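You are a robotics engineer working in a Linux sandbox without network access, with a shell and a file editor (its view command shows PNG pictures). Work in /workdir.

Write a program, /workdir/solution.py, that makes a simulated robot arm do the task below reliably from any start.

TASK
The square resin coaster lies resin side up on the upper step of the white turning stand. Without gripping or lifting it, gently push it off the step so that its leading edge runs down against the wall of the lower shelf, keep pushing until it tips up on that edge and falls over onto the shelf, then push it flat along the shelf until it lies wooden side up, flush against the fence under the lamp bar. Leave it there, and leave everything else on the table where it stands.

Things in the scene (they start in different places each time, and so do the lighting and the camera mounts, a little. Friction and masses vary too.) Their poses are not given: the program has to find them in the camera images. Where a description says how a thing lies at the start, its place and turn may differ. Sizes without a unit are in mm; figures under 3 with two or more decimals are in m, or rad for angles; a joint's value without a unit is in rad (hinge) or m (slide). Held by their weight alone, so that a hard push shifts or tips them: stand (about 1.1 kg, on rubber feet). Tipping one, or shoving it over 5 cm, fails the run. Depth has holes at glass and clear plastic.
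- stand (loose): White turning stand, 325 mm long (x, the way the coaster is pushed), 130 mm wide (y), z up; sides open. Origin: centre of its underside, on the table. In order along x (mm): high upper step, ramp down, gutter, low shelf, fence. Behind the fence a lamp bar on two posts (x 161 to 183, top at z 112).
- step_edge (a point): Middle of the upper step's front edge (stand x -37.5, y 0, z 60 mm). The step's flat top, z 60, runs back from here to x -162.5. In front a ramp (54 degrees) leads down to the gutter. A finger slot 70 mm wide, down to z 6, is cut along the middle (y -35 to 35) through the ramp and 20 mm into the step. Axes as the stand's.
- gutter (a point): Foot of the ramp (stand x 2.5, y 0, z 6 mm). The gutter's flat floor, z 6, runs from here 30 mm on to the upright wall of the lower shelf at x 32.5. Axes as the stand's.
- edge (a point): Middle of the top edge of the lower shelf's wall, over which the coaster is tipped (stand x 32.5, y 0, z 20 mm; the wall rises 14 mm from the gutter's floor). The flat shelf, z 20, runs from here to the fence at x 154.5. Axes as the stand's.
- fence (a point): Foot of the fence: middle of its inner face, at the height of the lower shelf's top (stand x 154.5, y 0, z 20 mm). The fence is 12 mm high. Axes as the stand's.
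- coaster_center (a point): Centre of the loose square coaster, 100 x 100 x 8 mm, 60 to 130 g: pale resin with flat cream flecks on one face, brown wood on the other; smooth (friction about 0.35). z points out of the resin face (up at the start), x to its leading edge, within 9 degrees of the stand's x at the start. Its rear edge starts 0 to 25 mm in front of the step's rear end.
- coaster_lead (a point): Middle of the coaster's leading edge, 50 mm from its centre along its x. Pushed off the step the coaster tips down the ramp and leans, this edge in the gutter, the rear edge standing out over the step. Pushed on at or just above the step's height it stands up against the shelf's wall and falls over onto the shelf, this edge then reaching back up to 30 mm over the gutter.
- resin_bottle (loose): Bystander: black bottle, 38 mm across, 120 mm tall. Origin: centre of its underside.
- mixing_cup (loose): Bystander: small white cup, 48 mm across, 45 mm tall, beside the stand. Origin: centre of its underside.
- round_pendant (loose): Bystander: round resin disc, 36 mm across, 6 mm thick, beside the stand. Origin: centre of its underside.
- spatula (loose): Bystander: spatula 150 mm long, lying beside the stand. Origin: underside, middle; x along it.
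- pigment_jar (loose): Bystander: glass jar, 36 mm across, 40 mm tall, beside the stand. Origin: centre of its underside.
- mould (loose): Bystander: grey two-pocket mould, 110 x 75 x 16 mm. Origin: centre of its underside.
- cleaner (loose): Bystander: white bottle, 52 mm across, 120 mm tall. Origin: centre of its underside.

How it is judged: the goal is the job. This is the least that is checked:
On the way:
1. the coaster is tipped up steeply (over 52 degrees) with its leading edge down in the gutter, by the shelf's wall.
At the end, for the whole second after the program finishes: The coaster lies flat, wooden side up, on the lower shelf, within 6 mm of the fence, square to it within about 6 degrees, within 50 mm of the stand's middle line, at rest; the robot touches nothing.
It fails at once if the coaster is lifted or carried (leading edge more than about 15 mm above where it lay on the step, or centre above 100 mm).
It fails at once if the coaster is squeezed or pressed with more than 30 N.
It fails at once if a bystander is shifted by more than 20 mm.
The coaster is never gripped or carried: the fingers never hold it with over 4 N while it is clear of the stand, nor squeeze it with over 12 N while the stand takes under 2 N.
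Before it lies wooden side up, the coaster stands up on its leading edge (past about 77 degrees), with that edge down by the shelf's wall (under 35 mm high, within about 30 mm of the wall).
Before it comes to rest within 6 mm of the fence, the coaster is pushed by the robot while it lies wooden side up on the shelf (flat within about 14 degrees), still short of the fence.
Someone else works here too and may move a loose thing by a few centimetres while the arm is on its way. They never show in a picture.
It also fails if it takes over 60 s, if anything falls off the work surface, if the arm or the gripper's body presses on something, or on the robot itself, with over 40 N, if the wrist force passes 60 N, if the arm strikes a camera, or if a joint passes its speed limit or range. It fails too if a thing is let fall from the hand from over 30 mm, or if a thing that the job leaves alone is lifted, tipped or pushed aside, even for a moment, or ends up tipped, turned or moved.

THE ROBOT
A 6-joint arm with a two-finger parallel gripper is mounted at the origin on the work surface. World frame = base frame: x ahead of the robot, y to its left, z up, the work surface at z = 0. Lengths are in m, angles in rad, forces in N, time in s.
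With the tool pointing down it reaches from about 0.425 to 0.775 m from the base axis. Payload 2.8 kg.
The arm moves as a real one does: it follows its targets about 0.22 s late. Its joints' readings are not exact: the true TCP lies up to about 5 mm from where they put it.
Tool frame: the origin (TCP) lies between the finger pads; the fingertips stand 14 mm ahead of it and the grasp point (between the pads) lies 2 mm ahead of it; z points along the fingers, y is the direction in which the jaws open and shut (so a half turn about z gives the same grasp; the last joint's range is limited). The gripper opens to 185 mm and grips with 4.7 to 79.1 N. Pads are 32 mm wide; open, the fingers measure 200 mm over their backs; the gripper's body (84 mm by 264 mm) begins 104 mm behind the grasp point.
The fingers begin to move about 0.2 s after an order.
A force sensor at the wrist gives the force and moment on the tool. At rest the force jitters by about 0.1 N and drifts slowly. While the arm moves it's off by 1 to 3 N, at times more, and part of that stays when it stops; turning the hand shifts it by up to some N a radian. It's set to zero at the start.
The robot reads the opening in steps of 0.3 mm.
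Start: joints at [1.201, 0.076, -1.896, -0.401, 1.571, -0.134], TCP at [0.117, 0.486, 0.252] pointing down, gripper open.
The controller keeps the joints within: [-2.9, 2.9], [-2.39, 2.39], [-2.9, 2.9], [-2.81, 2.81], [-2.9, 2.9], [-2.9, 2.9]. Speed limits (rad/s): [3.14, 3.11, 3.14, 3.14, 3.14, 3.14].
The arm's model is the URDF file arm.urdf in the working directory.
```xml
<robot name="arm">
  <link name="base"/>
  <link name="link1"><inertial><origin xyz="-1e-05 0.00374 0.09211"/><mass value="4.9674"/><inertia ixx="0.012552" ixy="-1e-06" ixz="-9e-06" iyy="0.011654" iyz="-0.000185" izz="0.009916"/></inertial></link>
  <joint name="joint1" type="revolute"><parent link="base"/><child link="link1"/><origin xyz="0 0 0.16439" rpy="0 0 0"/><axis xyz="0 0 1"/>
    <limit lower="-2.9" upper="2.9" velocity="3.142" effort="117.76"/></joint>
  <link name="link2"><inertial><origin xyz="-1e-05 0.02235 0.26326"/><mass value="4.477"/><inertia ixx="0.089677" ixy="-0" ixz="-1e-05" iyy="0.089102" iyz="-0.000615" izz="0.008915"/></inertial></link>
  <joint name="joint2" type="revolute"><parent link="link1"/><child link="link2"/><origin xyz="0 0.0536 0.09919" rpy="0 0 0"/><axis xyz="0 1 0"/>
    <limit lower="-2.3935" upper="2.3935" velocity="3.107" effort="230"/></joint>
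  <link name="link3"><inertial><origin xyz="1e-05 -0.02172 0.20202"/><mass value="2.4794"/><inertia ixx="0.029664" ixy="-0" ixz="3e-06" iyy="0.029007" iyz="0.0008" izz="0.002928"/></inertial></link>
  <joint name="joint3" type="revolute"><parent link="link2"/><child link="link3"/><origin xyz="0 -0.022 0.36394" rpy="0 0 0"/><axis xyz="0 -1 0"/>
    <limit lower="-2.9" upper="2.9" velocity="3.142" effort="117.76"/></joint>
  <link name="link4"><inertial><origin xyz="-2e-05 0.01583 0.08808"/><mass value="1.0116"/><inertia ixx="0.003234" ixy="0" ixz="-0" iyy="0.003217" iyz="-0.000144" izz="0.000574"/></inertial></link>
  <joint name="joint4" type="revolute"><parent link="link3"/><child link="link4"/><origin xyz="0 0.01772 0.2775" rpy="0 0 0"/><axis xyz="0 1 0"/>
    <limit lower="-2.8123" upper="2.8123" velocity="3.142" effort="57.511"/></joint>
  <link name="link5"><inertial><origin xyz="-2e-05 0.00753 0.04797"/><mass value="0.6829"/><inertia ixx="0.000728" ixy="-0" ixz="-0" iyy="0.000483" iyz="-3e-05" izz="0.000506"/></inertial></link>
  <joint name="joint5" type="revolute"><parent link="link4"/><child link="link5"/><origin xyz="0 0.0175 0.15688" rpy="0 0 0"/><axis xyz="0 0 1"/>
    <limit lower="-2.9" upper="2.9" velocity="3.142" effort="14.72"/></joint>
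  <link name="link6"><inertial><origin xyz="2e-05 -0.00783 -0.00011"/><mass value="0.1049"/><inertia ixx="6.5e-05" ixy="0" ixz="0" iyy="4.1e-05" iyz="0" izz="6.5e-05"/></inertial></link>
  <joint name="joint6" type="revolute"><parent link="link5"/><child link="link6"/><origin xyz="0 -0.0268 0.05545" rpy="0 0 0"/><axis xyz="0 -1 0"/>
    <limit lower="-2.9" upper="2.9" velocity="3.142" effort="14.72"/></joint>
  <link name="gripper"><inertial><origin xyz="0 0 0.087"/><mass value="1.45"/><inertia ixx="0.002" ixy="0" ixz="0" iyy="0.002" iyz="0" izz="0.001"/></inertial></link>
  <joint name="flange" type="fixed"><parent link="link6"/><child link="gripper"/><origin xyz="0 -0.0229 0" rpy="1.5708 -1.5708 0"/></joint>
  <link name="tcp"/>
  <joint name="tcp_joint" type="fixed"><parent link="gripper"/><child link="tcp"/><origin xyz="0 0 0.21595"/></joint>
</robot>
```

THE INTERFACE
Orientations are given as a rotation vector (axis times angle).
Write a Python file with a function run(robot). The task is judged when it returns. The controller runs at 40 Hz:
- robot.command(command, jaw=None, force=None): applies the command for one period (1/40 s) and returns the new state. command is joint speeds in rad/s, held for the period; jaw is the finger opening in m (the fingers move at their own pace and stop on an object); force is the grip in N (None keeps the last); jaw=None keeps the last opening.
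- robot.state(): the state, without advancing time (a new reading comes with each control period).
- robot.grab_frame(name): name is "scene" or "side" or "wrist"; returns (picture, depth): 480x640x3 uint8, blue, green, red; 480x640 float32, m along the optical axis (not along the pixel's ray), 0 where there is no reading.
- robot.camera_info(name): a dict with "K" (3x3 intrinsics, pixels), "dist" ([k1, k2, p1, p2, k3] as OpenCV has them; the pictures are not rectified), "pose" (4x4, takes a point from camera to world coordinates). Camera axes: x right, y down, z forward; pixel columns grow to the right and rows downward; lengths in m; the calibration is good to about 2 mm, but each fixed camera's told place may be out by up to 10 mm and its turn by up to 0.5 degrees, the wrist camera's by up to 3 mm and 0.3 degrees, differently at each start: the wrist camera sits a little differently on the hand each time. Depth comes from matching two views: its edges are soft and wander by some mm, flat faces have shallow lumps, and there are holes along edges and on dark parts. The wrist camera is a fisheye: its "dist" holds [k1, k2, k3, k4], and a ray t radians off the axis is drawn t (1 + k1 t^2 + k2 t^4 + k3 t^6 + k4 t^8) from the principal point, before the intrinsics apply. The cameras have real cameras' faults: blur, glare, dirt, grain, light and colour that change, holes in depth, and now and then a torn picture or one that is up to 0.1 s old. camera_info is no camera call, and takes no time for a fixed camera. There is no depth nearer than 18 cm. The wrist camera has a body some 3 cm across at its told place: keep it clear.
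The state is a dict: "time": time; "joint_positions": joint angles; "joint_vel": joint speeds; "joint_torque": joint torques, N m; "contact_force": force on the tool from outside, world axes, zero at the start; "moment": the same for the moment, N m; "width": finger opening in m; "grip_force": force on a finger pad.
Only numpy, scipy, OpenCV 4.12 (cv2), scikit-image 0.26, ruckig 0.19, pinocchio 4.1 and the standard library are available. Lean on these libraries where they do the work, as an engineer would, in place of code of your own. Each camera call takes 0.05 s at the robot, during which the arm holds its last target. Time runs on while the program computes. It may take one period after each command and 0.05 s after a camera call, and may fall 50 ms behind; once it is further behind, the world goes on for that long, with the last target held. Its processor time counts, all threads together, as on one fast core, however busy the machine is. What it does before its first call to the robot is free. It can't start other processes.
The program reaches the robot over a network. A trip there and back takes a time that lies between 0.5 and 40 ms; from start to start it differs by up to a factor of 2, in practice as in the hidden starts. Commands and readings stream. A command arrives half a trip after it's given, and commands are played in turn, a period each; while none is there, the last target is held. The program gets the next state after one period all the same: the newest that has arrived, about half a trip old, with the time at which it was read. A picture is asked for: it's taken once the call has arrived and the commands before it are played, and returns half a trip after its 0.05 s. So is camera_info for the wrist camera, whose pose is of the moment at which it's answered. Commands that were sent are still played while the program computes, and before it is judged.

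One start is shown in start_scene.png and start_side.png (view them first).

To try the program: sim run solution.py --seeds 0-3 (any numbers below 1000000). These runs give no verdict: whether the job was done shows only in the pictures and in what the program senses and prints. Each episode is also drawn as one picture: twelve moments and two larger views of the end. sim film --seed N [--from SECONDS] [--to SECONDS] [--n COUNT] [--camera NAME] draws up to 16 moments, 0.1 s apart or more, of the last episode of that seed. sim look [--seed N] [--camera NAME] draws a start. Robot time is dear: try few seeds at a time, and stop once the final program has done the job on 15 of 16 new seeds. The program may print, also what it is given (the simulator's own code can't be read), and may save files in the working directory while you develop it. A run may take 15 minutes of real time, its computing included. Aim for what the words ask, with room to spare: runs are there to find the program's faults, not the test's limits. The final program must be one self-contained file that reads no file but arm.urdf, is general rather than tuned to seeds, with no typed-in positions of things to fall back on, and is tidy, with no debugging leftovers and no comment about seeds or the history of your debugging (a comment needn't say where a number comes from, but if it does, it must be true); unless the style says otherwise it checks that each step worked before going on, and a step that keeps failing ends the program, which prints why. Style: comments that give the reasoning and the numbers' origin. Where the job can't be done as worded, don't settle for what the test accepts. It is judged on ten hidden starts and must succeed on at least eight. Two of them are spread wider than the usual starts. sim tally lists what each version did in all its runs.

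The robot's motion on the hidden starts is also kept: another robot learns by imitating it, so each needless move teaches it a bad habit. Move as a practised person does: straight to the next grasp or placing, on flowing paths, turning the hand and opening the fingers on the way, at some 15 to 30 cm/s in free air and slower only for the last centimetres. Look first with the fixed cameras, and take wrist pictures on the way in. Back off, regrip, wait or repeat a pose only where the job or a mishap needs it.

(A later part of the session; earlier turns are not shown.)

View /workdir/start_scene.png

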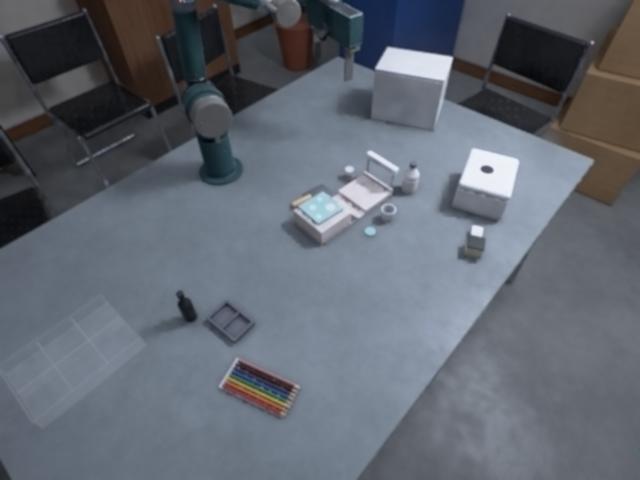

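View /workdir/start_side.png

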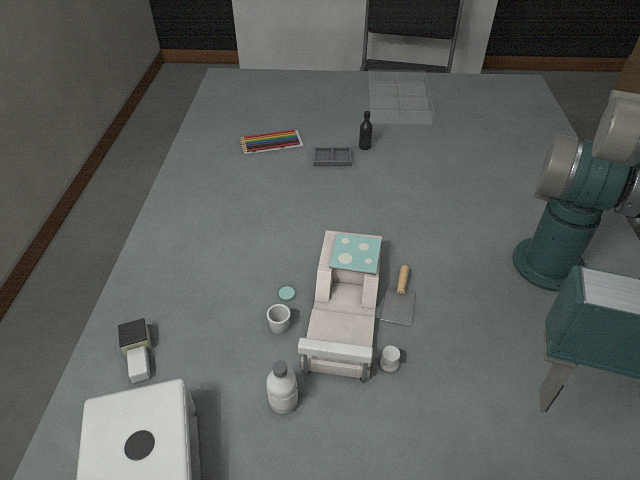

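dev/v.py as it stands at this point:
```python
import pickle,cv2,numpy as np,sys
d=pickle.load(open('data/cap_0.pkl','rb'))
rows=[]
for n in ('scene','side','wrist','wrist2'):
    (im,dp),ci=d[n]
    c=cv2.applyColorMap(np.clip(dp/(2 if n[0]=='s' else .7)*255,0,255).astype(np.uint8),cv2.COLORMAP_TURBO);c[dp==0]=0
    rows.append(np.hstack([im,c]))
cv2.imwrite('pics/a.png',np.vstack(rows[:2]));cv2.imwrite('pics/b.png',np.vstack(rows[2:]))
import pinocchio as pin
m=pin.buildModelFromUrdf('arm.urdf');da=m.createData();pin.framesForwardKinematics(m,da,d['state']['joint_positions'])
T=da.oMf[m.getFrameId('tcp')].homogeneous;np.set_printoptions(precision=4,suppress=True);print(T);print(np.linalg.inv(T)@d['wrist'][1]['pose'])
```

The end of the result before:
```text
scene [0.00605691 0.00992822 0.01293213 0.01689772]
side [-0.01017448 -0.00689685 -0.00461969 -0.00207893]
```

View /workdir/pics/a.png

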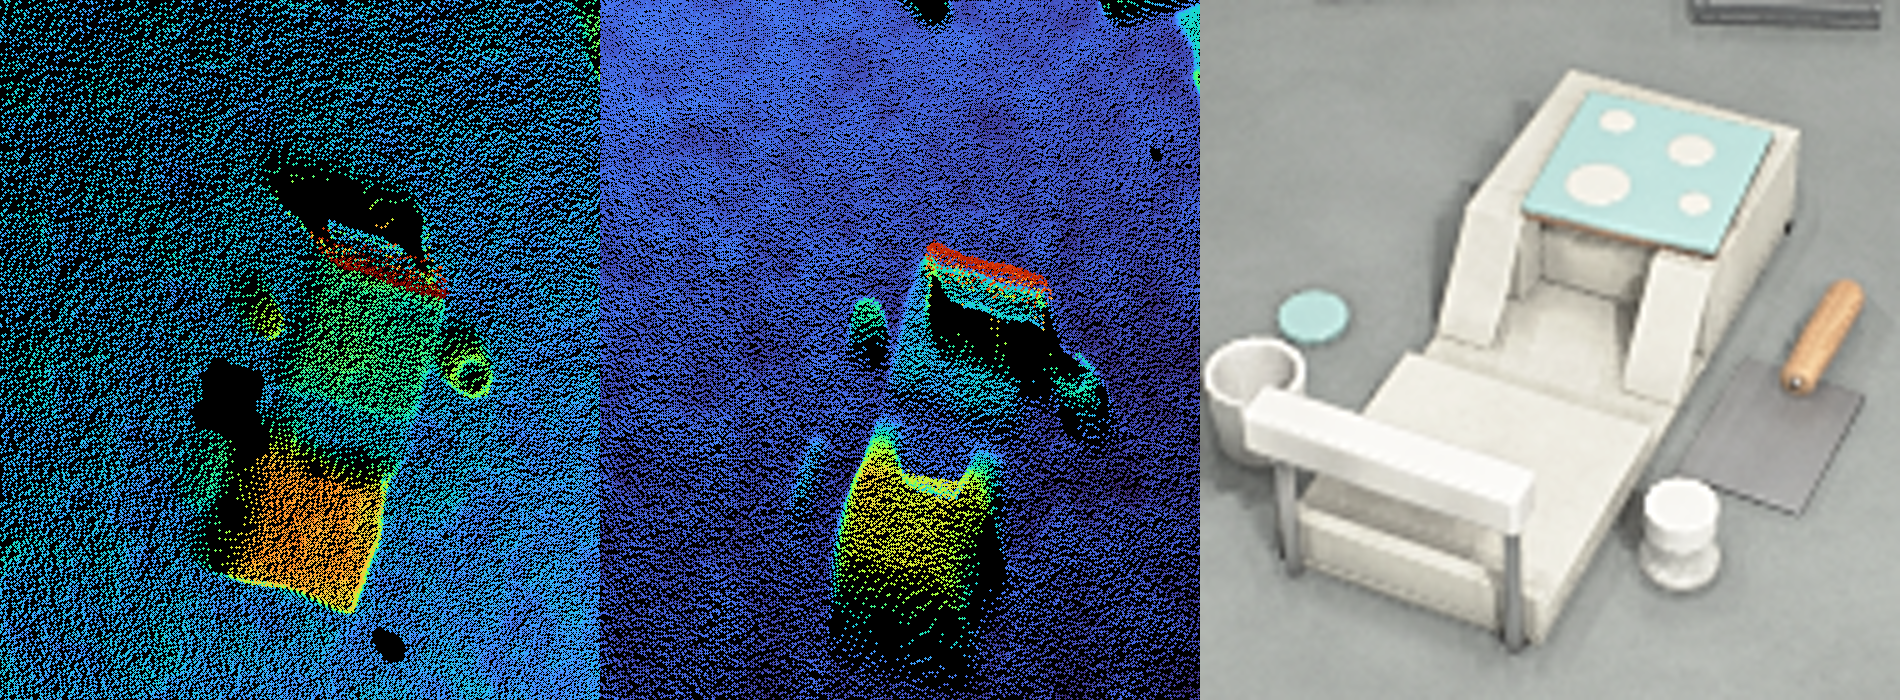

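```bash
cd /workdir; cat > dev/base.py <<'E'
import numpy as np, cv2, pinocchio as pin, pickle, glob, time
from ruckig import Ruckig, InputParameter, OutputParameter
DT=1/40
def cloud(fr,ci,st=2):
    im,dp=fr
    uv=np.stack(np.meshgrid(np.arange(0,640.,st),np.arange(0,480.,st)),-1).reshape(-1,1,2)
    f=cv2.fisheye.undistortPoints if len(ci['dist'])==4 else cv2.undistortPoints
    r=f(uv,ci['K'],ci['dist']).reshape(-1,2)
    dp=dp[::st,::st]
    p=np.c_[r,np.ones(len(r))]*dp.reshape(-1,1)
    ok=dp.ravel()>0
    return p[ok]@ci['pose'][:3,:3].T+ci['pose'][:3,3]
def level(P):
    r=np.hypot(P[:,0],P[:,1]);P=P[(r>.2)&(r<1.)&(P[:,0]>0)]
    A=np.c_[P[:,:2],np.ones(len(P))];c=np.zeros(3)
    for tol in(.03,.012,.006):
        k=abs(P[:,2]-A@c)<tol;c=np.linalg.lstsq(A[k][::8],P[k,2][::8],rcond=None)[0]
    P[:,2]-=A@c;return P
LAY=[(.064,.012,(-.1625,-.045,.065)),(.02,.008,(.0325,.1545,.065)),(.108,.02,(.161,.183,.065))]
def coarse(P):
    C=.008;n=(250,125)
    ix=(P[:,0]/C).astype(int);iy=((P[:,1]+1)/C).astype(int)
    cnt=np.bincount(iy*n[1]+ix,minlength=n[0]*n[1]).reshape(n)
    maps=[]
    for h,tol,_ in LAY:
        hit=np.bincount(iy*n[1]+ix,abs(P[:,2]-h)<tol,minlength=n[0]*n[1]).reshape(n)
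        maps.append(cv2.GaussianBlur((hit/np.maximum(cnt,1)).astype(np.float32),(0,0),.7))
    g=(np.arange(55)-27)*C;X,Y=np.meshgrid(g,g);best=(-1,)
    for yaw in np.radians(np.arange(0,360,5)):
        x=X*np.cos(yaw)+Y*np.sin(yaw);y=-X*np.sin(yaw)+Y*np.cos(yaw);s=0
        for m,(h,tol,(a,b,w)) in zip(maps,LAY):
            t=((x>a)&(x<b)&(abs(y)<w)).astype(np.float32);s=s+cv2.filter2D(m,-1,t/t.sum())
        i=np.unravel_index(s.argmax(),s.shape)
        if s[i]>best[0]:best=(s[i],(i[1]+.5)*C,(i[0]+.5)*C-1,yaw)
    return best
class Arm:
    def __init__(s,robot):
        s.m=pin.buildModelFromUrdf('arm.urdf');s.d=s.m.createData();s.f=s.m.getFrameId('tcp')
        s.r=robot;s.st=robot.state();s.q=s.st['joint_positions'].copy();T=s.fk(s.q)
        s.otg=Ruckig(4,DT);s.i=InputParameter(4);s.o=OutputParameter(4)
        s.i.current_position=[*T[:3,3],np.arctan2(T[1,0],T[0,0])];s.log=[];s.jaw=None
    def fk(s,q):
        pin.framesForwardKinematics(s.m,s.d,q);return s.d.oMf[s.f].homogeneous.copy()
    def aim(s,p,v,a=.8):
        s.i.target_position=list(p);s.i.max_velocity=[v,v,v,1];s.i.max_acceleration=[a,a,a,2];s.i.max_jerk=[6,6,6,15]
    def tick(s):
        s.otg.update(s.i,s.o);s.o.pass_to_input(s.i);p=s.o.new_position
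        c,n=np.cos(p[3]),np.sin(p[3]);R=np.array([[c,n,0],[n,-c,0],[0,0,-1]]);q=s.q.copy()
        for _ in range(2):
            T=s.fk(q);e=np.r_[p[:3]-T[:3,3],pin.log3(R@T[:3,:3].T)]
            q+=np.linalg.solve(pin.computeFrameJacobian(s.m,s.d,q,s.f,pin.LOCAL_WORLD_ALIGNED),e)
        s.st=s.r.command((q-s.q)/DT,jaw=s.jaw);s.q=q
        s.log.append([s.st['time'],*p[:3],*s.fk(s.st['joint_positions'])[:3,3],*s.st['contact_force'],s.st['width']])
    def left(s): return np.linalg.norm(np.subtract(s.i.target_position,s.i.current_position)[:3])
    def go(s,p,v,blend=1e-6):
        s.aim(p,v)
        while s.left()>blend:s.tick()
    def wait(s,t):
        for _ in range(int(t/DT)):s.tick()
E
cat dev/base.py > dev/e1.py; cat >> dev/e1.py <<'E'
def run(robot):
    A=Arm(robot);fr=[]
    def snap(n):
        f=robot.grab_frame(n);ci=robot.camera_info(n);fr.append((n,robot.state(),f,ci));return f,ci
    def find():
        a=[snap('scene'),snap('side')]
        b=coarse(np.vstack([level(cloud(*x)) for x in a]));print(robot.state()['time'],b);return b[1:]
    x,y,yaw=find()
    S=lambda a,b,z:[x+a*np.cos(yaw)-b*np.sin(yaw),y+a*np.sin(yaw)+b*np.cos(yaw),z+.014,yaw]
    A.jaw=.04
    A.aim([.45,.3,.22,yaw],.25);k=0
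    while A.left()>.08:
        A.tick();k+=1
        if k%12==0:snap('side')
    A.aim(S(-.19,0,.15),.25)
    while A.left()>1e-6:
        A.tick();k+=1
        if k%12==0:snap('side');snap('wrist')
    A.wait(.7);snap('wrist');x,y,yaw=find()
    A.go(S(-.205,0,.1),.1);A.wait(.7);snap('wrist');x,y,yaw=find()
    A.go(S(-.205,0,.064),.1);A.wait(.7);snap('wrist');snap('wrist');snap('side')
    A.go(S(-.205,0,.085),.1);A.go(S(-.12,0,.085),.1);A.wait(.7);snap('wrist')
    A.go(S(-.12,0,.077),.1);A.wait(.4)
    f0=A.st['contact_force'][2];A.aim(S(-.12,0,.055),.005)
    while A.left()>1e-6 and A.st['contact_force'][2]-f0<1.5:A.tick()
    print('touch',A.log[-1])
    A.go(S(-.12,0,.085),.1);A.wait(.5)
    k=len(glob.glob('data/e1_*'));pickle.dump((fr,np.array(A.log),(x,y,yaw)),open(f'data/e1_{k}.pkl','wb'))
E
python - <<'E'
exec(open('dev/base.py').read())
d=pickle.load(open('data/cap_0.pkl','rb'));t=time.time()
print(coarse(np.vstack([level(cloud(*d[n])) for n in('scene','side')])),time.time()-t)
E
sim run dev/e1.py --seeds 1-3
```

```text
(np.float32(2.094326), np.float64(0.588), np.float64(-0.08399999999999996), np.float64(1.3089969389957472)) 0.35649609565734863
seed 1: ran (16.63 s, 1.21 s of it while the program computed)
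  peaks (forces smoothed over 0.04 s; joint_speed as a share of its limit): {'wrist_N': 5.45, 'joint_speed': 0.27}
  printed:
    0.475 (np.float32(1.9608567), np.float64(0.596), np.float64(0.17199999999999993), np.float64(1.8325957145940461))
    5.5167 (np.float32(1.6644377), np.float64(0.596), np.float64(0.17199999999999993), np.float64(1.8325957145940461))
    7.4583 (np.float32(1.7473291), np.float64(0.596), np.float64(0.17199999999999993), np.float64(1.8325957145940461))
    touch [14.2667, 0.6270582854123025, 0.05608890084531171, 0.07951933756729743, np.float64(0.6277071844534746), np.float64(0.05608231042605108), np.float64(0.08138029742432562), np.float64(-0.31200580915057724), np.float64(0.2576573353523906), np.float64(1.82778435582083), 0.039996]
seed 2: stopped at 16.14 s: the program stopped with an error, or used up its computing time (16.14 s, 1.12 s of it while the program computed)
  peaks (forces smoothed over 0.04 s; joint_speed as a share of its limit): {'wrist_N': 5.61, 'joint_speed': 0.17}
  printed:
    Traceback (most recent call last):
      File "/workdir/dev/e1.py", line 87, in run
        k=len(glob.glob('data/e1_*'));pickle.dump((fr,np.array(A.log),(x,y,yaw)),open(f'data/e1_{k}.pkl','wb'))
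                                      ~~~~~~~~~~~^^^^^^^^^^^^^^^^^^^^^^^^^^^^^^^^^^^^^^^^^^^^^^^^^^^^^^^^^^^^^^
    OSError: [Errno 27] File too large
    0.4917 (np.float32(1.9546549), np.float64(0.652), np.float64(-0.0040000000000000036), np.float64(1.3089969389957472))
    6.4167 (np.float32(1.8393601), np.float64(0.652), np.float64(-0.0040000000000000036), np.float64(1.3089969389957472))
    8.3583 (np.float32(1.8865733), np.float64(0.652), np.float64(-0.0040000000000000036), np.float64(1.3089969389957472))
    touch [15.1667, 0.6209417145876976, -0.11991109915468821, 0.07951933756729743, np.float64(0.6215649821279833), np.float64(-0.12010510008500953), np.float64(0.08138532208059215), np.float64(-0.9473534567582067), np.float64(0.346047589516538), np.float64(1.6895847258422432), 0.039996]
seed 3: stopped at 16.22 s: the program stopped with an error, or used up its computing time (16.22 s, 1.1 s of it while the program computed)
  peaks (forces smoothed over 0.04 s; joint_speed as a share of its limit): {'wrist_N': 6.0, 'joint_speed': 0.23}
  printed:
    Traceback (most recent call last):
      File "/workdir/dev/e1.py", line 87, in run
        k=len(glob.glob('data/e1_*'));pickle.dump((fr,np.array(A.log),(x,y,yaw)),open(f'data/e1_{k}.pkl','wb'))
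                                      ~~~~~~~~~~~^^^^^^^^^^^^^^^^^^^^^^^^^^^^^^^^^^^^^^^^^^^^^^^^^^^^^^^^^^^^^^
    OSError: [Errno 27] File too large
    0.475 (np.float32(2.012301), np.float64(0.612), np.float64(-0.01200000000000001), np.float64(1.6580627893946132))
    6.4583 (np.float32(1.7709875), np.float64(0.62), np.float64(-0.01200000000000001), np.float64(1.6580627893946132))
    8.3917 (np.float32(1.9570684), np.float64(0.62), np.float64(-0.01200000000000001), np.float64(1.6580627893946132))
    touch [15.25, 0.6304586891297187, -0.1315433637710095, 0.07939433756729744, np.float64(0.6311185411572492), np.float64(-0.13175237416403185), np.float64(0.08133742914764655), np.float64(-1.531239219686474), np.float64(0.28925944366630074), np.float64(2.9769649799610325), 0.039996]
seed 1 drawn, picture: /workdir/pics/film_4_1.png
seed 2 drawn, picture: /workdir/pics/film_4_2.png
seed 3 drawn, picture: /workdir/pics/film_4_3.png
3 run
```

```bash
cd /workdir; ls -la data; cat > dev/v.py <<'E'
import pickle,cv2,numpy as np,sys
np.set_printoptions(precision=4,suppress=True,linewidth=160)
fr,log,p=pickle.load(open('data/e1_0.pkl','rb'))
w=[f for f in fr if f[0]=='wrist'];print([f[1]['time'] for f in w])
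rows=[]
for f in [w[-5],w[-3],w[-1]]:
    im,dp=f[2]
    c=cv2.applyColorMap(np.clip((dp-.15)/.25*255,0,255).astype(np.uint8),cv2.COLORMAP_TURBO);c[dp==0]=0
    rows.append(cv2.resize(np.hstack([im[50:320,160:520],c[50:320,160:520]]),None,fx=2,fy=2,interpolation=cv2.INTER_CUBIC))
cv2.imwrite('pics/a.png',np.vstack(rows))
print(log[(log[:,0]>14.1)&(log[:,0]<14.8)][:,[0,3,6,7,8,9]])
print(log[(log[:,0]>11)&(log[:,0]<13)][::2])
E
python dev/v.py
```

View /workdir/pics/a.png

View /workdir/pics/film_4_1.png

```text
total 198352
drwxr-xr-x 2 agent agent     4096 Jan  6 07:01 .
drwxr-xr-x 5 agent agent     4096 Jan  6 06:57 ..
-rw-r--r-- 1 agent agent  8604465 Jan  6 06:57 cap_0.pkl
-rw-r--r-- 1 agent agent 60279615 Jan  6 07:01 e1_0.pkl
-rw-r--r-- 1 agent agent 67108864 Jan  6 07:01 e1_1.pkl
-rw-r--r-- 1 agent agent 67108864 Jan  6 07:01 e1_2.pkl
[2.2833, 2.6833, 3.0833, 3.4833, 3.8833, 4.2917, 5.0417, 6.9917, 8.8083, 8.8583, 11.1917]
[[14.1167  0.0803  0.0821  0.3785  0.2909 -0.086 ]
 [14.1417  0.0801  0.082   0.0632  0.4207  0.109 ]
 [14.1667  0.08    0.0819  0.4885  0.3192  0.417 ]
 [14.1917  0.0799  0.0817  0.5049  0.3048  0.4861]
 [14.2167  0.0798  0.0816  0.3835  0.2978 -0.0877]
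 [14.2417  0.0796  0.0815  0.2972  0.6037  0.2691]
 [14.2667  0.0795  0.0814 -0.312   0.2577  1.8278]
 [14.2917  0.0794  0.0814 -0.5774  0.651   3.5209]
 [14.3167  0.0794  0.0814 -0.9054  0.1924  3.0237]
 [14.3417  0.0796  0.0814 -1.1584  0.3703  3.7838]
 [14.3667  0.08    0.0814 -1.2319  0.2514  4.2563]
 [14.3917  0.0808  0.0814 -1.2143  0.2295  4.8954]
 [14.4167  0.0821  0.0814 -1.5488  0.2521  5.0966]
 [14.4417  0.0837  0.0814 -1.569   0.2425  4.951 ]
 [14.4667  0.0856  0.0814 -1.4844  0.3286  5.1584]
 [14.4917  0.0876  0.0814 -1.3058  0.2084  5.5842]
 [14.5167  0.0897  0.0814 -1.4408  0.2976  5.2669]
 [14.5417  0.0917  0.0814 -0.9624  0.3895  5.0991]
 [14.5667  0.0937  0.0814  1.3206  0.5193  2.6543]
 [14.5917  0.0954  0.0814  1.3683  0.7446  1.124 ]
 [14.6167  0.0968  0.0814  0.4521  0.7035 -0.8601]
 [14.6417  0.0979  0.0817  0.1837  0.6687 -0.3695]
 [14.6667  0.0985  0.0825  0.0429  0.206  -1.0367]
 [14.6917  0.0988  0.0836 -0.1132  0.0579 -1.2265]
 [14.7167  0.099   0.0852 -0.3904  0.1297 -0.5795]
 [14.7417  0.099   0.0871 -0.1903 -0.0843 -0.0091]
 [14.7667  0.099   0.0891  0.3741  0.5741 -0.453 ]
 [14.7917  0.099   0.0911  0.9542 -0.2104  0.4688]]
[[11.0083  0.6271  0.0561  0.099   0.6278  0.0557  0.0998  0.2628  0.1906 -0.1063  0.04  ]
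 [11.0583  0.6271  0.0561  0.099   0.6277  0.0558  0.0998  0.3502  0.2941 -0.0024  0.04  ]
 [11.1083  0.6271  0.0561  0.099   0.6277  0.0558  0.0998  0.5421  0.4352  0.0885  0.04  ]
 [11.2167  0.6271  0.0561  0.099   0.6277  0.056   0.0998  0.5325  0.3813  0.2671  0.04  ]
 [11.2667  0.6271  0.0561  0.0986  0.6277  0.056   0.0998  0.4407  0.2351 -0.2079  0.04  ]
 [11.3167  0.6271  0.0561  0.0972  0.6277  0.056   0.0998  0.4628  0.3466  0.0987  0.04  ]
 [11.3667  0.6271  0.0561  0.095   0.6278  0.056   0.0999  0.5912  0.3044  0.0151  0.04  ]
 [11.4167  0.6271  0.0561  0.0928  0.628   0.056   0.1     0.5089  0.2928 -0.2993  0.04  ]
 [11.4667  0.6271  0.0561  0.0914  0.6284  0.056   0.1003  0.6366  0.0758 -0.0798  0.04  ]
 [11.5167  0.6271  0.0561  0.091   0.6287  0.0561  0.1001  0.5912 -0.1175  0.711   0.04  ]
 [11.5667  0.6271  0.0561  0.091   0.6287  0.0561  0.0988  0.2517  0.1098  0.0341  0.04  ]
 [11.6167  0.6271  0.0561  0.091   0.6284  0.0561  0.097  -0.5026  0.127  -0.3097  0.04  ]
 [11.6667  0.6271  0.0561  0.091   0.628   0.0561  0.0953 -0.2437 -0.4052 -0.5938  0.04  ]
 [11.7167  0.6271  0.0561  0.091   0.6278  0.0561  0.094   0.2553 -0.3289 -0.2383  0.04  ]
 [11.7667  0.6271  0.0561  0.091   0.6277  0.0561  0.0932  0.3521  0.3696 -0.1575  0.04  ]
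 [11.8167  0.6271  0.0561  0.091   0.6277  0.0561  0.0928  0.2156  0.2522 -0.2327  0.04  ]
 [11.8667  0.6271  0.0561  0.091   0.6278  0.0561  0.0925  0.0814  0.1879 -0.0366  0.04  ]
 [11.9167  0.6271  0.0561  0.091   0.6278  0.0561  0.0924  0.0056  0.2789 -0.0376  0.04  ]
 [11.9667  0.6271  0.0561  0.091   0.6278  0.0561  0.0923  0.4299 -0.0703  0.0013  0.04  ]
 [12.0167  0.6271  0.0561  0.0908  0.6278  0.0561  0.0922  0.4317  0.0344  0.0116  0.04  ]
 [12.0667  0.6271  0.0561  0.0905  0.6278  0.0561  0.0921  0.3626 -0.1793 -0.025   0.04  ]
 [12.1167  0.6271  0.0561  0.0903  0.6278  0.0561  0.092   0.2903  0.1465  0.0385  0.04  ]
 [12.1667  0.6271  0.0561  0.09    0.6278  0.0561  0.0918  0.1894  0.1466 -0.0985  0.04  ]
 [12.2167  0.6271  0.0561  0.0898  0.6278  0.0561  0.0916  0.5105  0.256   0.1948  0.04  ]
 [12.2667  0.6271  0.0561  0.0895  0.6277  0.0561  0.0914  0.2691  0.3383 -0.1453  0.04  ]
 [12.3167  0.6271  0.0561  0.0893  0.6277  0.0561  0.0911  0.2293  0.1412  0.0918  0.04  ]
 [12.3667  0.6271  0.0561  0.089   0.6277  0.0561  0.0909  0.0995  0.1411 -0.0175  0.04  ]
 [12.4167  0.6271  0.0561  0.0888  0.6277  0.0561  0.0906  0.1446 -0.0952  0.4387  0.04  ]
 [12.4667  0.6271  0.0561  0.0885  0.6277  0.0561  0.0904  0.1786  0.3136  0.4849  0.04  ]
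 [12.5167  0.6271  0.0561  0.0883  0.6277  0.0561  0.0901 -0.0424  0.4426  0.6932  0.04  ]
 [12.5667  0.6271  0.0561  0.088   0.6277  0.0561  0.0899  0.2914  0.3063  0.4787  0.04  ]
 [12.6167  0.6271  0.0561  0.0878  0.6277  0.0561  0.0896  0.3448  0.396   0.568   0.04  ]
 [12.6667  0.6271  0.0561  0.0875  0.6277  0.0561  0.0894  0.1499  0.4663  0.5594  0.04  ]
 [12.7167  0.6271  0.0561  0.0873  0.6277  0.0561  0.0891 -0.1155  0.2823  0.5976  0.04  ]
 [12.7667  0.6271  0.0561  0.087   0.6277  0.0561  0.0889 -0.1855  0.1862  0.5595  0.04  ]
 [12.8167  0.6271  0.0561  0.0868  0.6277  0.0561  0.0886  0.2692  0.4412  0.2466  0.04  ]
 [12.8667  0.6271  0.0561  0.0865  0.6277  0.0561  0.0884  0.231   0.374   0.0994  0.04  ]
 [12.9167  0.6271  0.0561  0.0863  0.6277  0.0561  0.0881  0.1957  0.4127  0.4742  0.04  ]
 [12.9667  0.6271  0.0561  0.086   0.6277  0.0561  0.0879  0.2541  0.4799  0.2489  0.04  ]]
```

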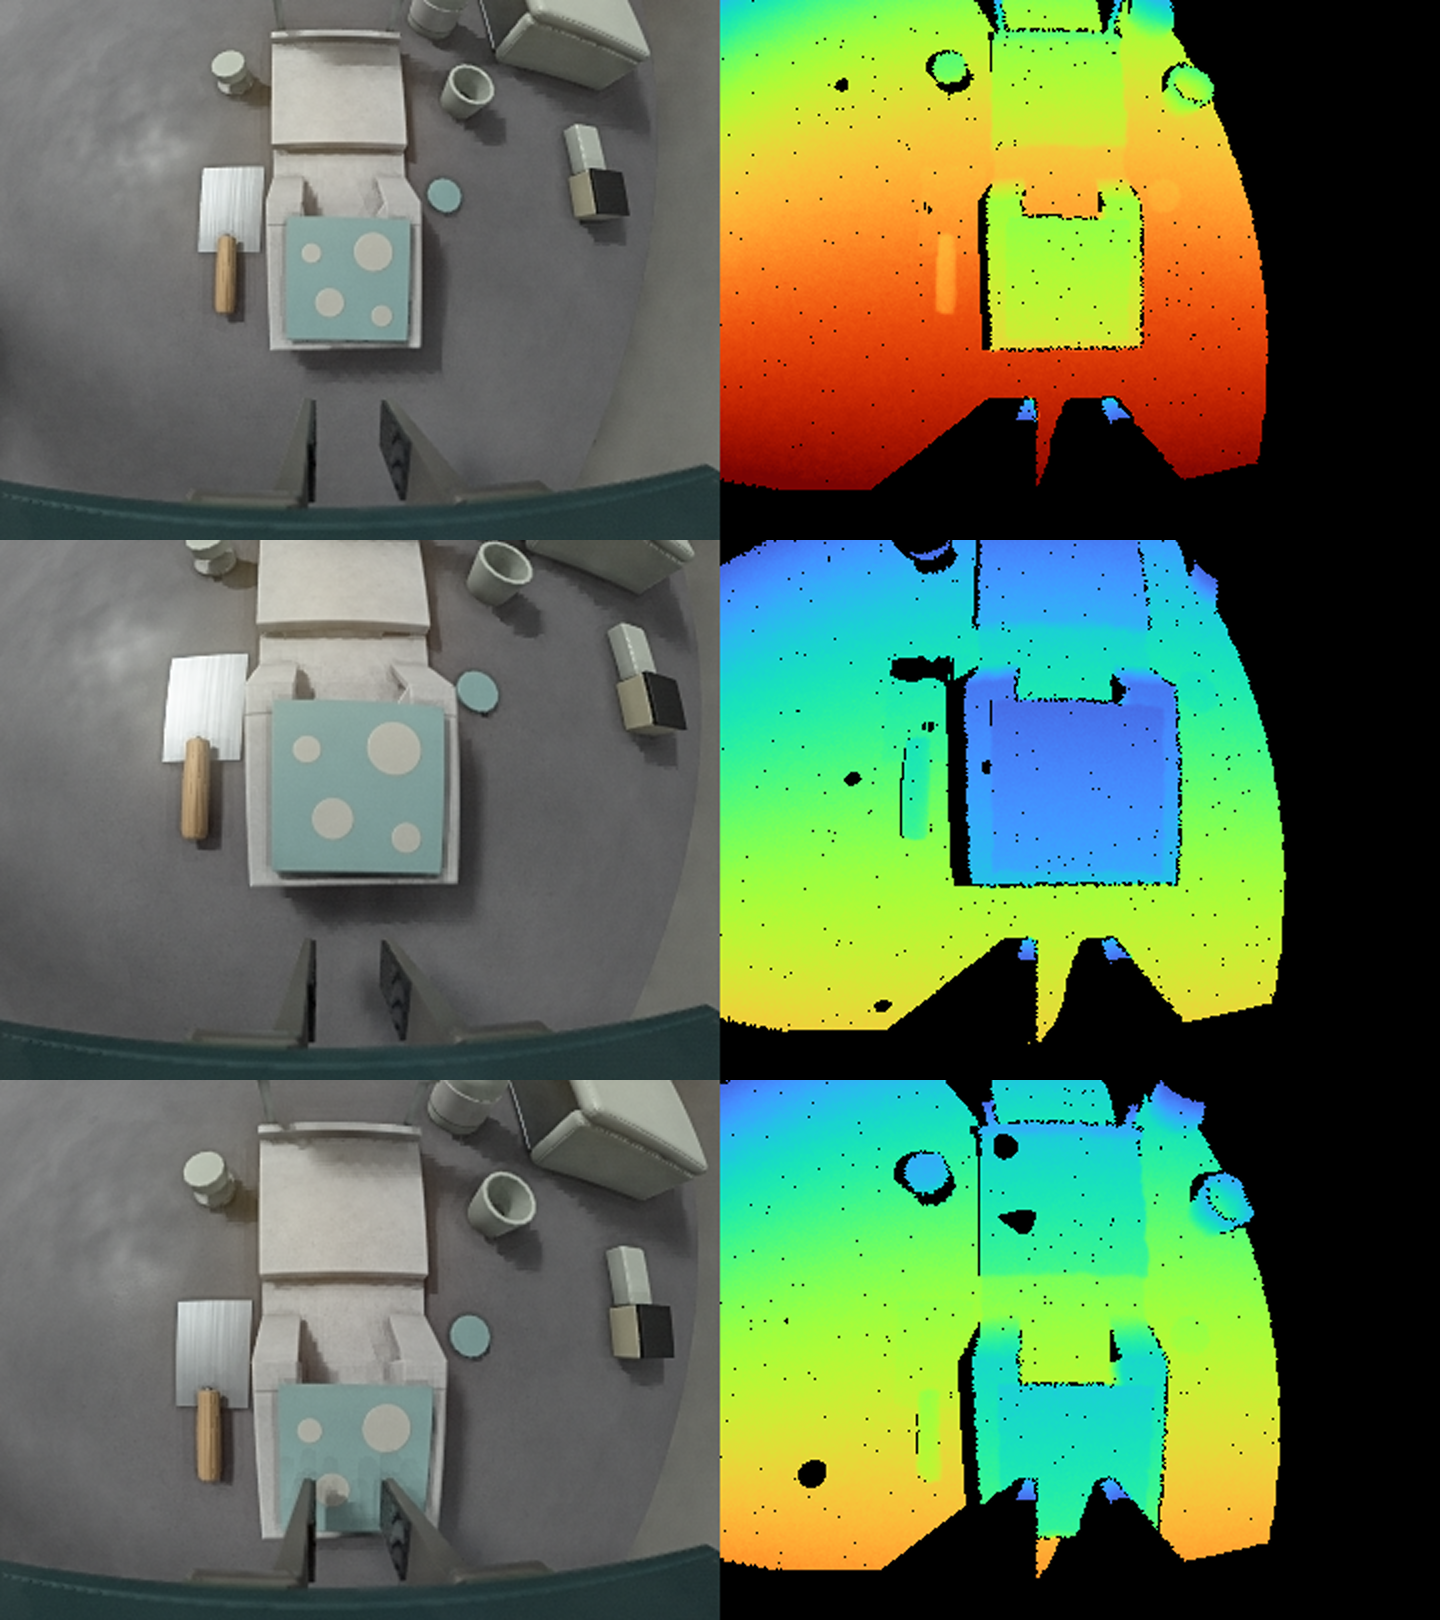

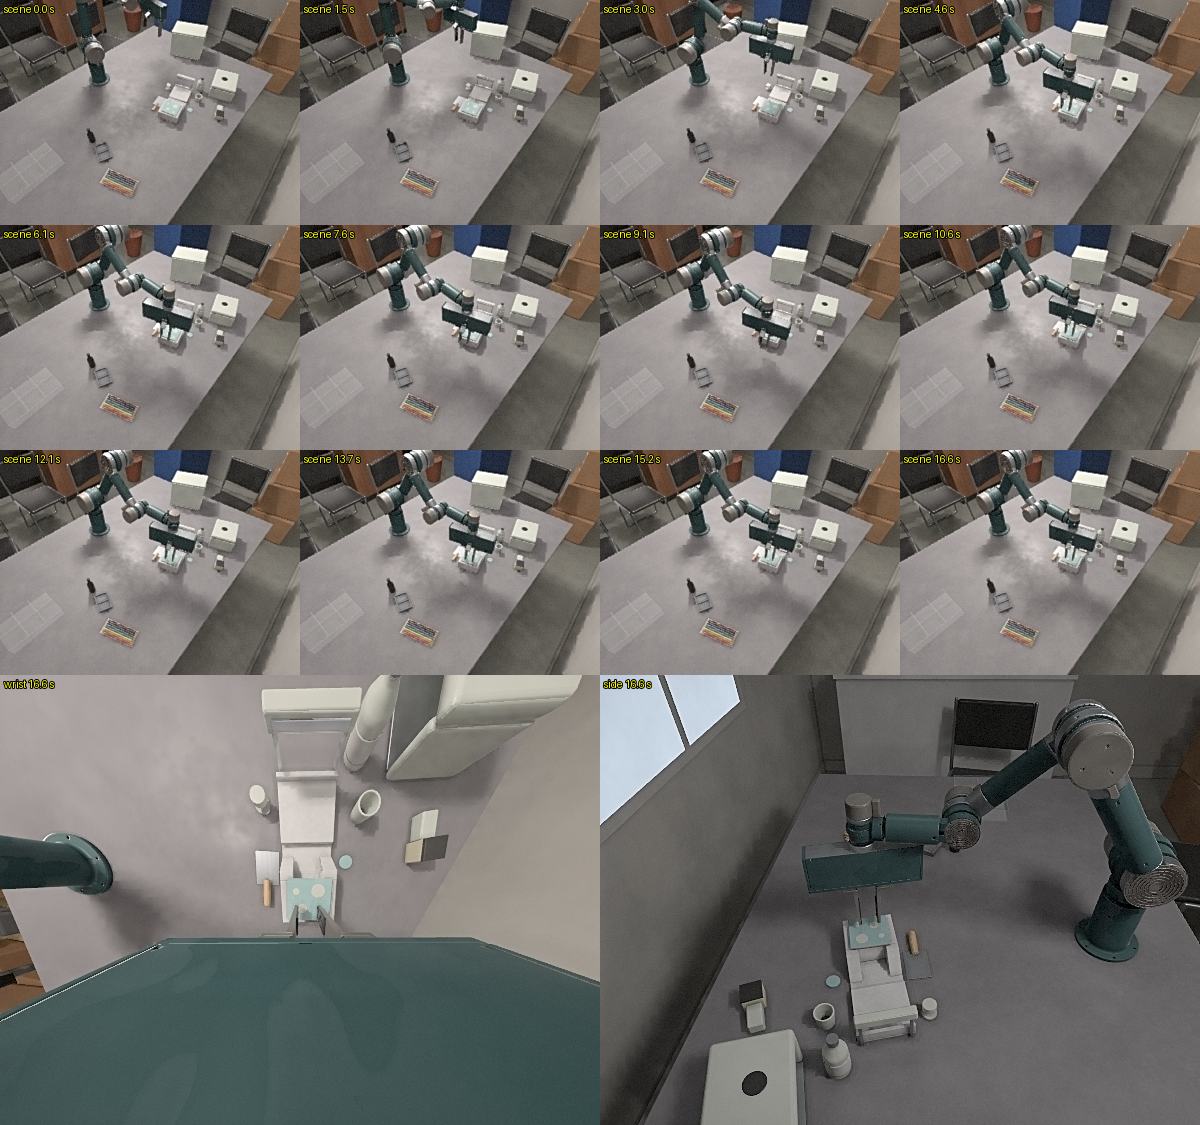

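```bash
cd /workdir; cat > dev/rec.py <<'E'
import pickle,numpy as np
for k in(0,1,2):
    u=pickle._Unpickler(open(f'data/e1_{k}.pkl','rb'))
    try: fr=u.load()[0]
    except Exception as e:
        fr=[v for v in u.memo.values() if isinstance(v,tuple) and len(v)==4 and isinstance(v[0],str) and v[0] in('side','scene','wrist')]
    print([(f[0],f[1]['time']) for f in fr]);pickle.dump(fr,open(f'data/f1_{k}.pkl','wb'))
E
python dev/rec.py; rm data/e1_[12].pkl
cat > dev/v.py <<'E'
exec(open('dev/base.py').read())
np.set_printoptions(precision=4,suppress=True,linewidth=160)
out=[]
for k,(x,y,yaw) in enumerate([(.596,.172,1.8326),(.652,-.004,1.309),(.62,-.012,1.658)]):
  fr=pickle.load(open(f'data/f1_{k}.pkl','rb'))
  w=[f for f in fr if f[0]=='wrist' and np.abs(f[1]['joint_vel']).max()<.01];row=[]
  for f in w:
    P=cloud(f[2],f[3],1);Q=(P[:,:2]-[x,y])@np.array([[np.cos(yaw),-np.sin(yaw)],[np.sin(yaw),np.cos(yaw)]])
    m=lambda a,b,c,d:np.median(P[(Q[:,0]>a)&(Q[:,0]<b)&(Q[:,1]>c)&(Q[:,1]<d),2])*1000
    print(k,f[1]['time'],np.round([m(-.13,-.07,-.03,.03),m(.05,.13,-.04,.04),m(-.03,.02,-.02,.02),m(-.15,0,-.25,-.15),m(-.15,0,.18,.25)],1))
    im=np.zeros((400,840,3),np.uint8);ok=(abs(Q[:,0])<.21)&(abs(Q[:,1])<.1);P=P[ok];Q=Q[ok]
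    col=cv2.applyColorMap(np.clip((P[:,2]+.01)/.13*255,0,255).astype(np.uint8),cv2.COLORMAP_TURBO)[:,0]
    for i in np.argsort(P[:,2]): cv2.circle(im,(int((Q[i,0]+.21)*2000),int((.1-Q[i,1])*2000)),1,col[i].tolist(),-1)
    row.append(im)
  out.append(np.hstack([row[0],row[min(2,len(row)-1)]]))
cv2.imwrite('pics/a.png',np.vstack(out))
E
python dev/v.py
```

View /workdir/pics/a.png

```text
[('scene', 0.05), ('side', 0.1), ('side', 0.825), ('side', 1.175), ('side', 1.525), ('side', 1.875), ('side', 2.225), ('wrist', 2.2833), ('side', 2.6333), ('wrist', 2.6833), ('side', 3.0333), ('wrist', 3.0833), ('side', 3.4333), ('wrist', 3.4833), ('side', 3.8333), ('wrist', 3.8833), ('side', 4.2333), ('wrist', 4.2917), ('wrist', 5.0417), ('scene', 5.0917), ('side', 5.1417), ('wrist', 6.9917), ('scene', 7.0417), ('side', 7.0917), ('wrist', 8.8083), ('wrist', 8.8583), ('side', 8.9083), ('wrist', 11.1917)]
[('scene', 0.05), ('side', 0.1), ('side', 0.825), ('side', 1.175), ('side', 1.525), ('side', 1.875), ('side', 2.225), ('wrist', 2.2833), ('side', 2.6333), ('wrist', 2.6833), ('side', 3.0333), ('wrist', 3.0833), ('side', 3.4333), ('wrist', 3.4833), ('side', 3.8333), ('wrist', 3.8833), ('side', 4.2333), ('wrist', 4.2833), ('side', 4.6417), ('wrist', 4.6917), ('side', 5.0417), ('wrist', 5.0917), ('wrist', 5.9917), ('scene', 6.0417), ('side', 6.0917), ('wrist', 7.9333), ('scene', 7.9833), ('side', 8.0333), ('wrist', 9.7417), ('wrist', 9.8), ('side', 9.85)]
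[('scene', 0.05), ('side', 0.1), ('side', 0.8417), ('side', 1.1917), ('side', 1.5417), ('side', 1.8917), ('side', 2.2417), ('wrist', 2.3), ('side', 2.65), ('wrist', 2.7), ('side', 3.05), ('wrist', 3.1), ('side', 3.45), ('wrist', 3.5), ('side', 3.85), ('wrist', 3.9), ('side', 4.25), ('wrist', 4.3), ('side', 4.6583), ('wrist', 4.7083), ('side', 5.0583), ('wrist', 5.1083), ('wrist', 5.9583), ('scene', 6.0083), ('side', 6.0583), ('wrist', 7.8917), ('scene', 7.9417), ('side', 7.9917), ('wrist', 9.7083), ('wrist', 9.7667), ('side', 9.8167)]
0 5.0417 [68.7 20.7  6.5  0.   0.4]
0 6.9917 [68.4 20.4  6.6 -0.1  0.2]
0 8.8083 [68.4 20.5  6.4 -0.1  0.3]
0 8.8583 [68.3 20.5  6.4 -0.1  0.3]
0 11.1917 [68.6 20.6  6.5 -0.1  0.3]
1 5.9917 [68.6 18.8  6.8 -0.5  0.4]
1 7.9333 [68.5 18.8  6.6 -0.4  0.5]
1 9.7417 [68.5 19.   6.7 -0.4  0.5]
1 9.8 [68.6 19.   6.7 -0.3  0.5]
2 5.9583 [67.4 19.3  5.7 -0.5 -1.4]
2 7.8917 [67.4 19.3  5.6 -0.5 -1.4]
2 9.7083 [67.4 19.4  5.7 -0.5 -1.5]
2 9.7667 [67.5 19.4  5.6 -0.5 -1.5]
```

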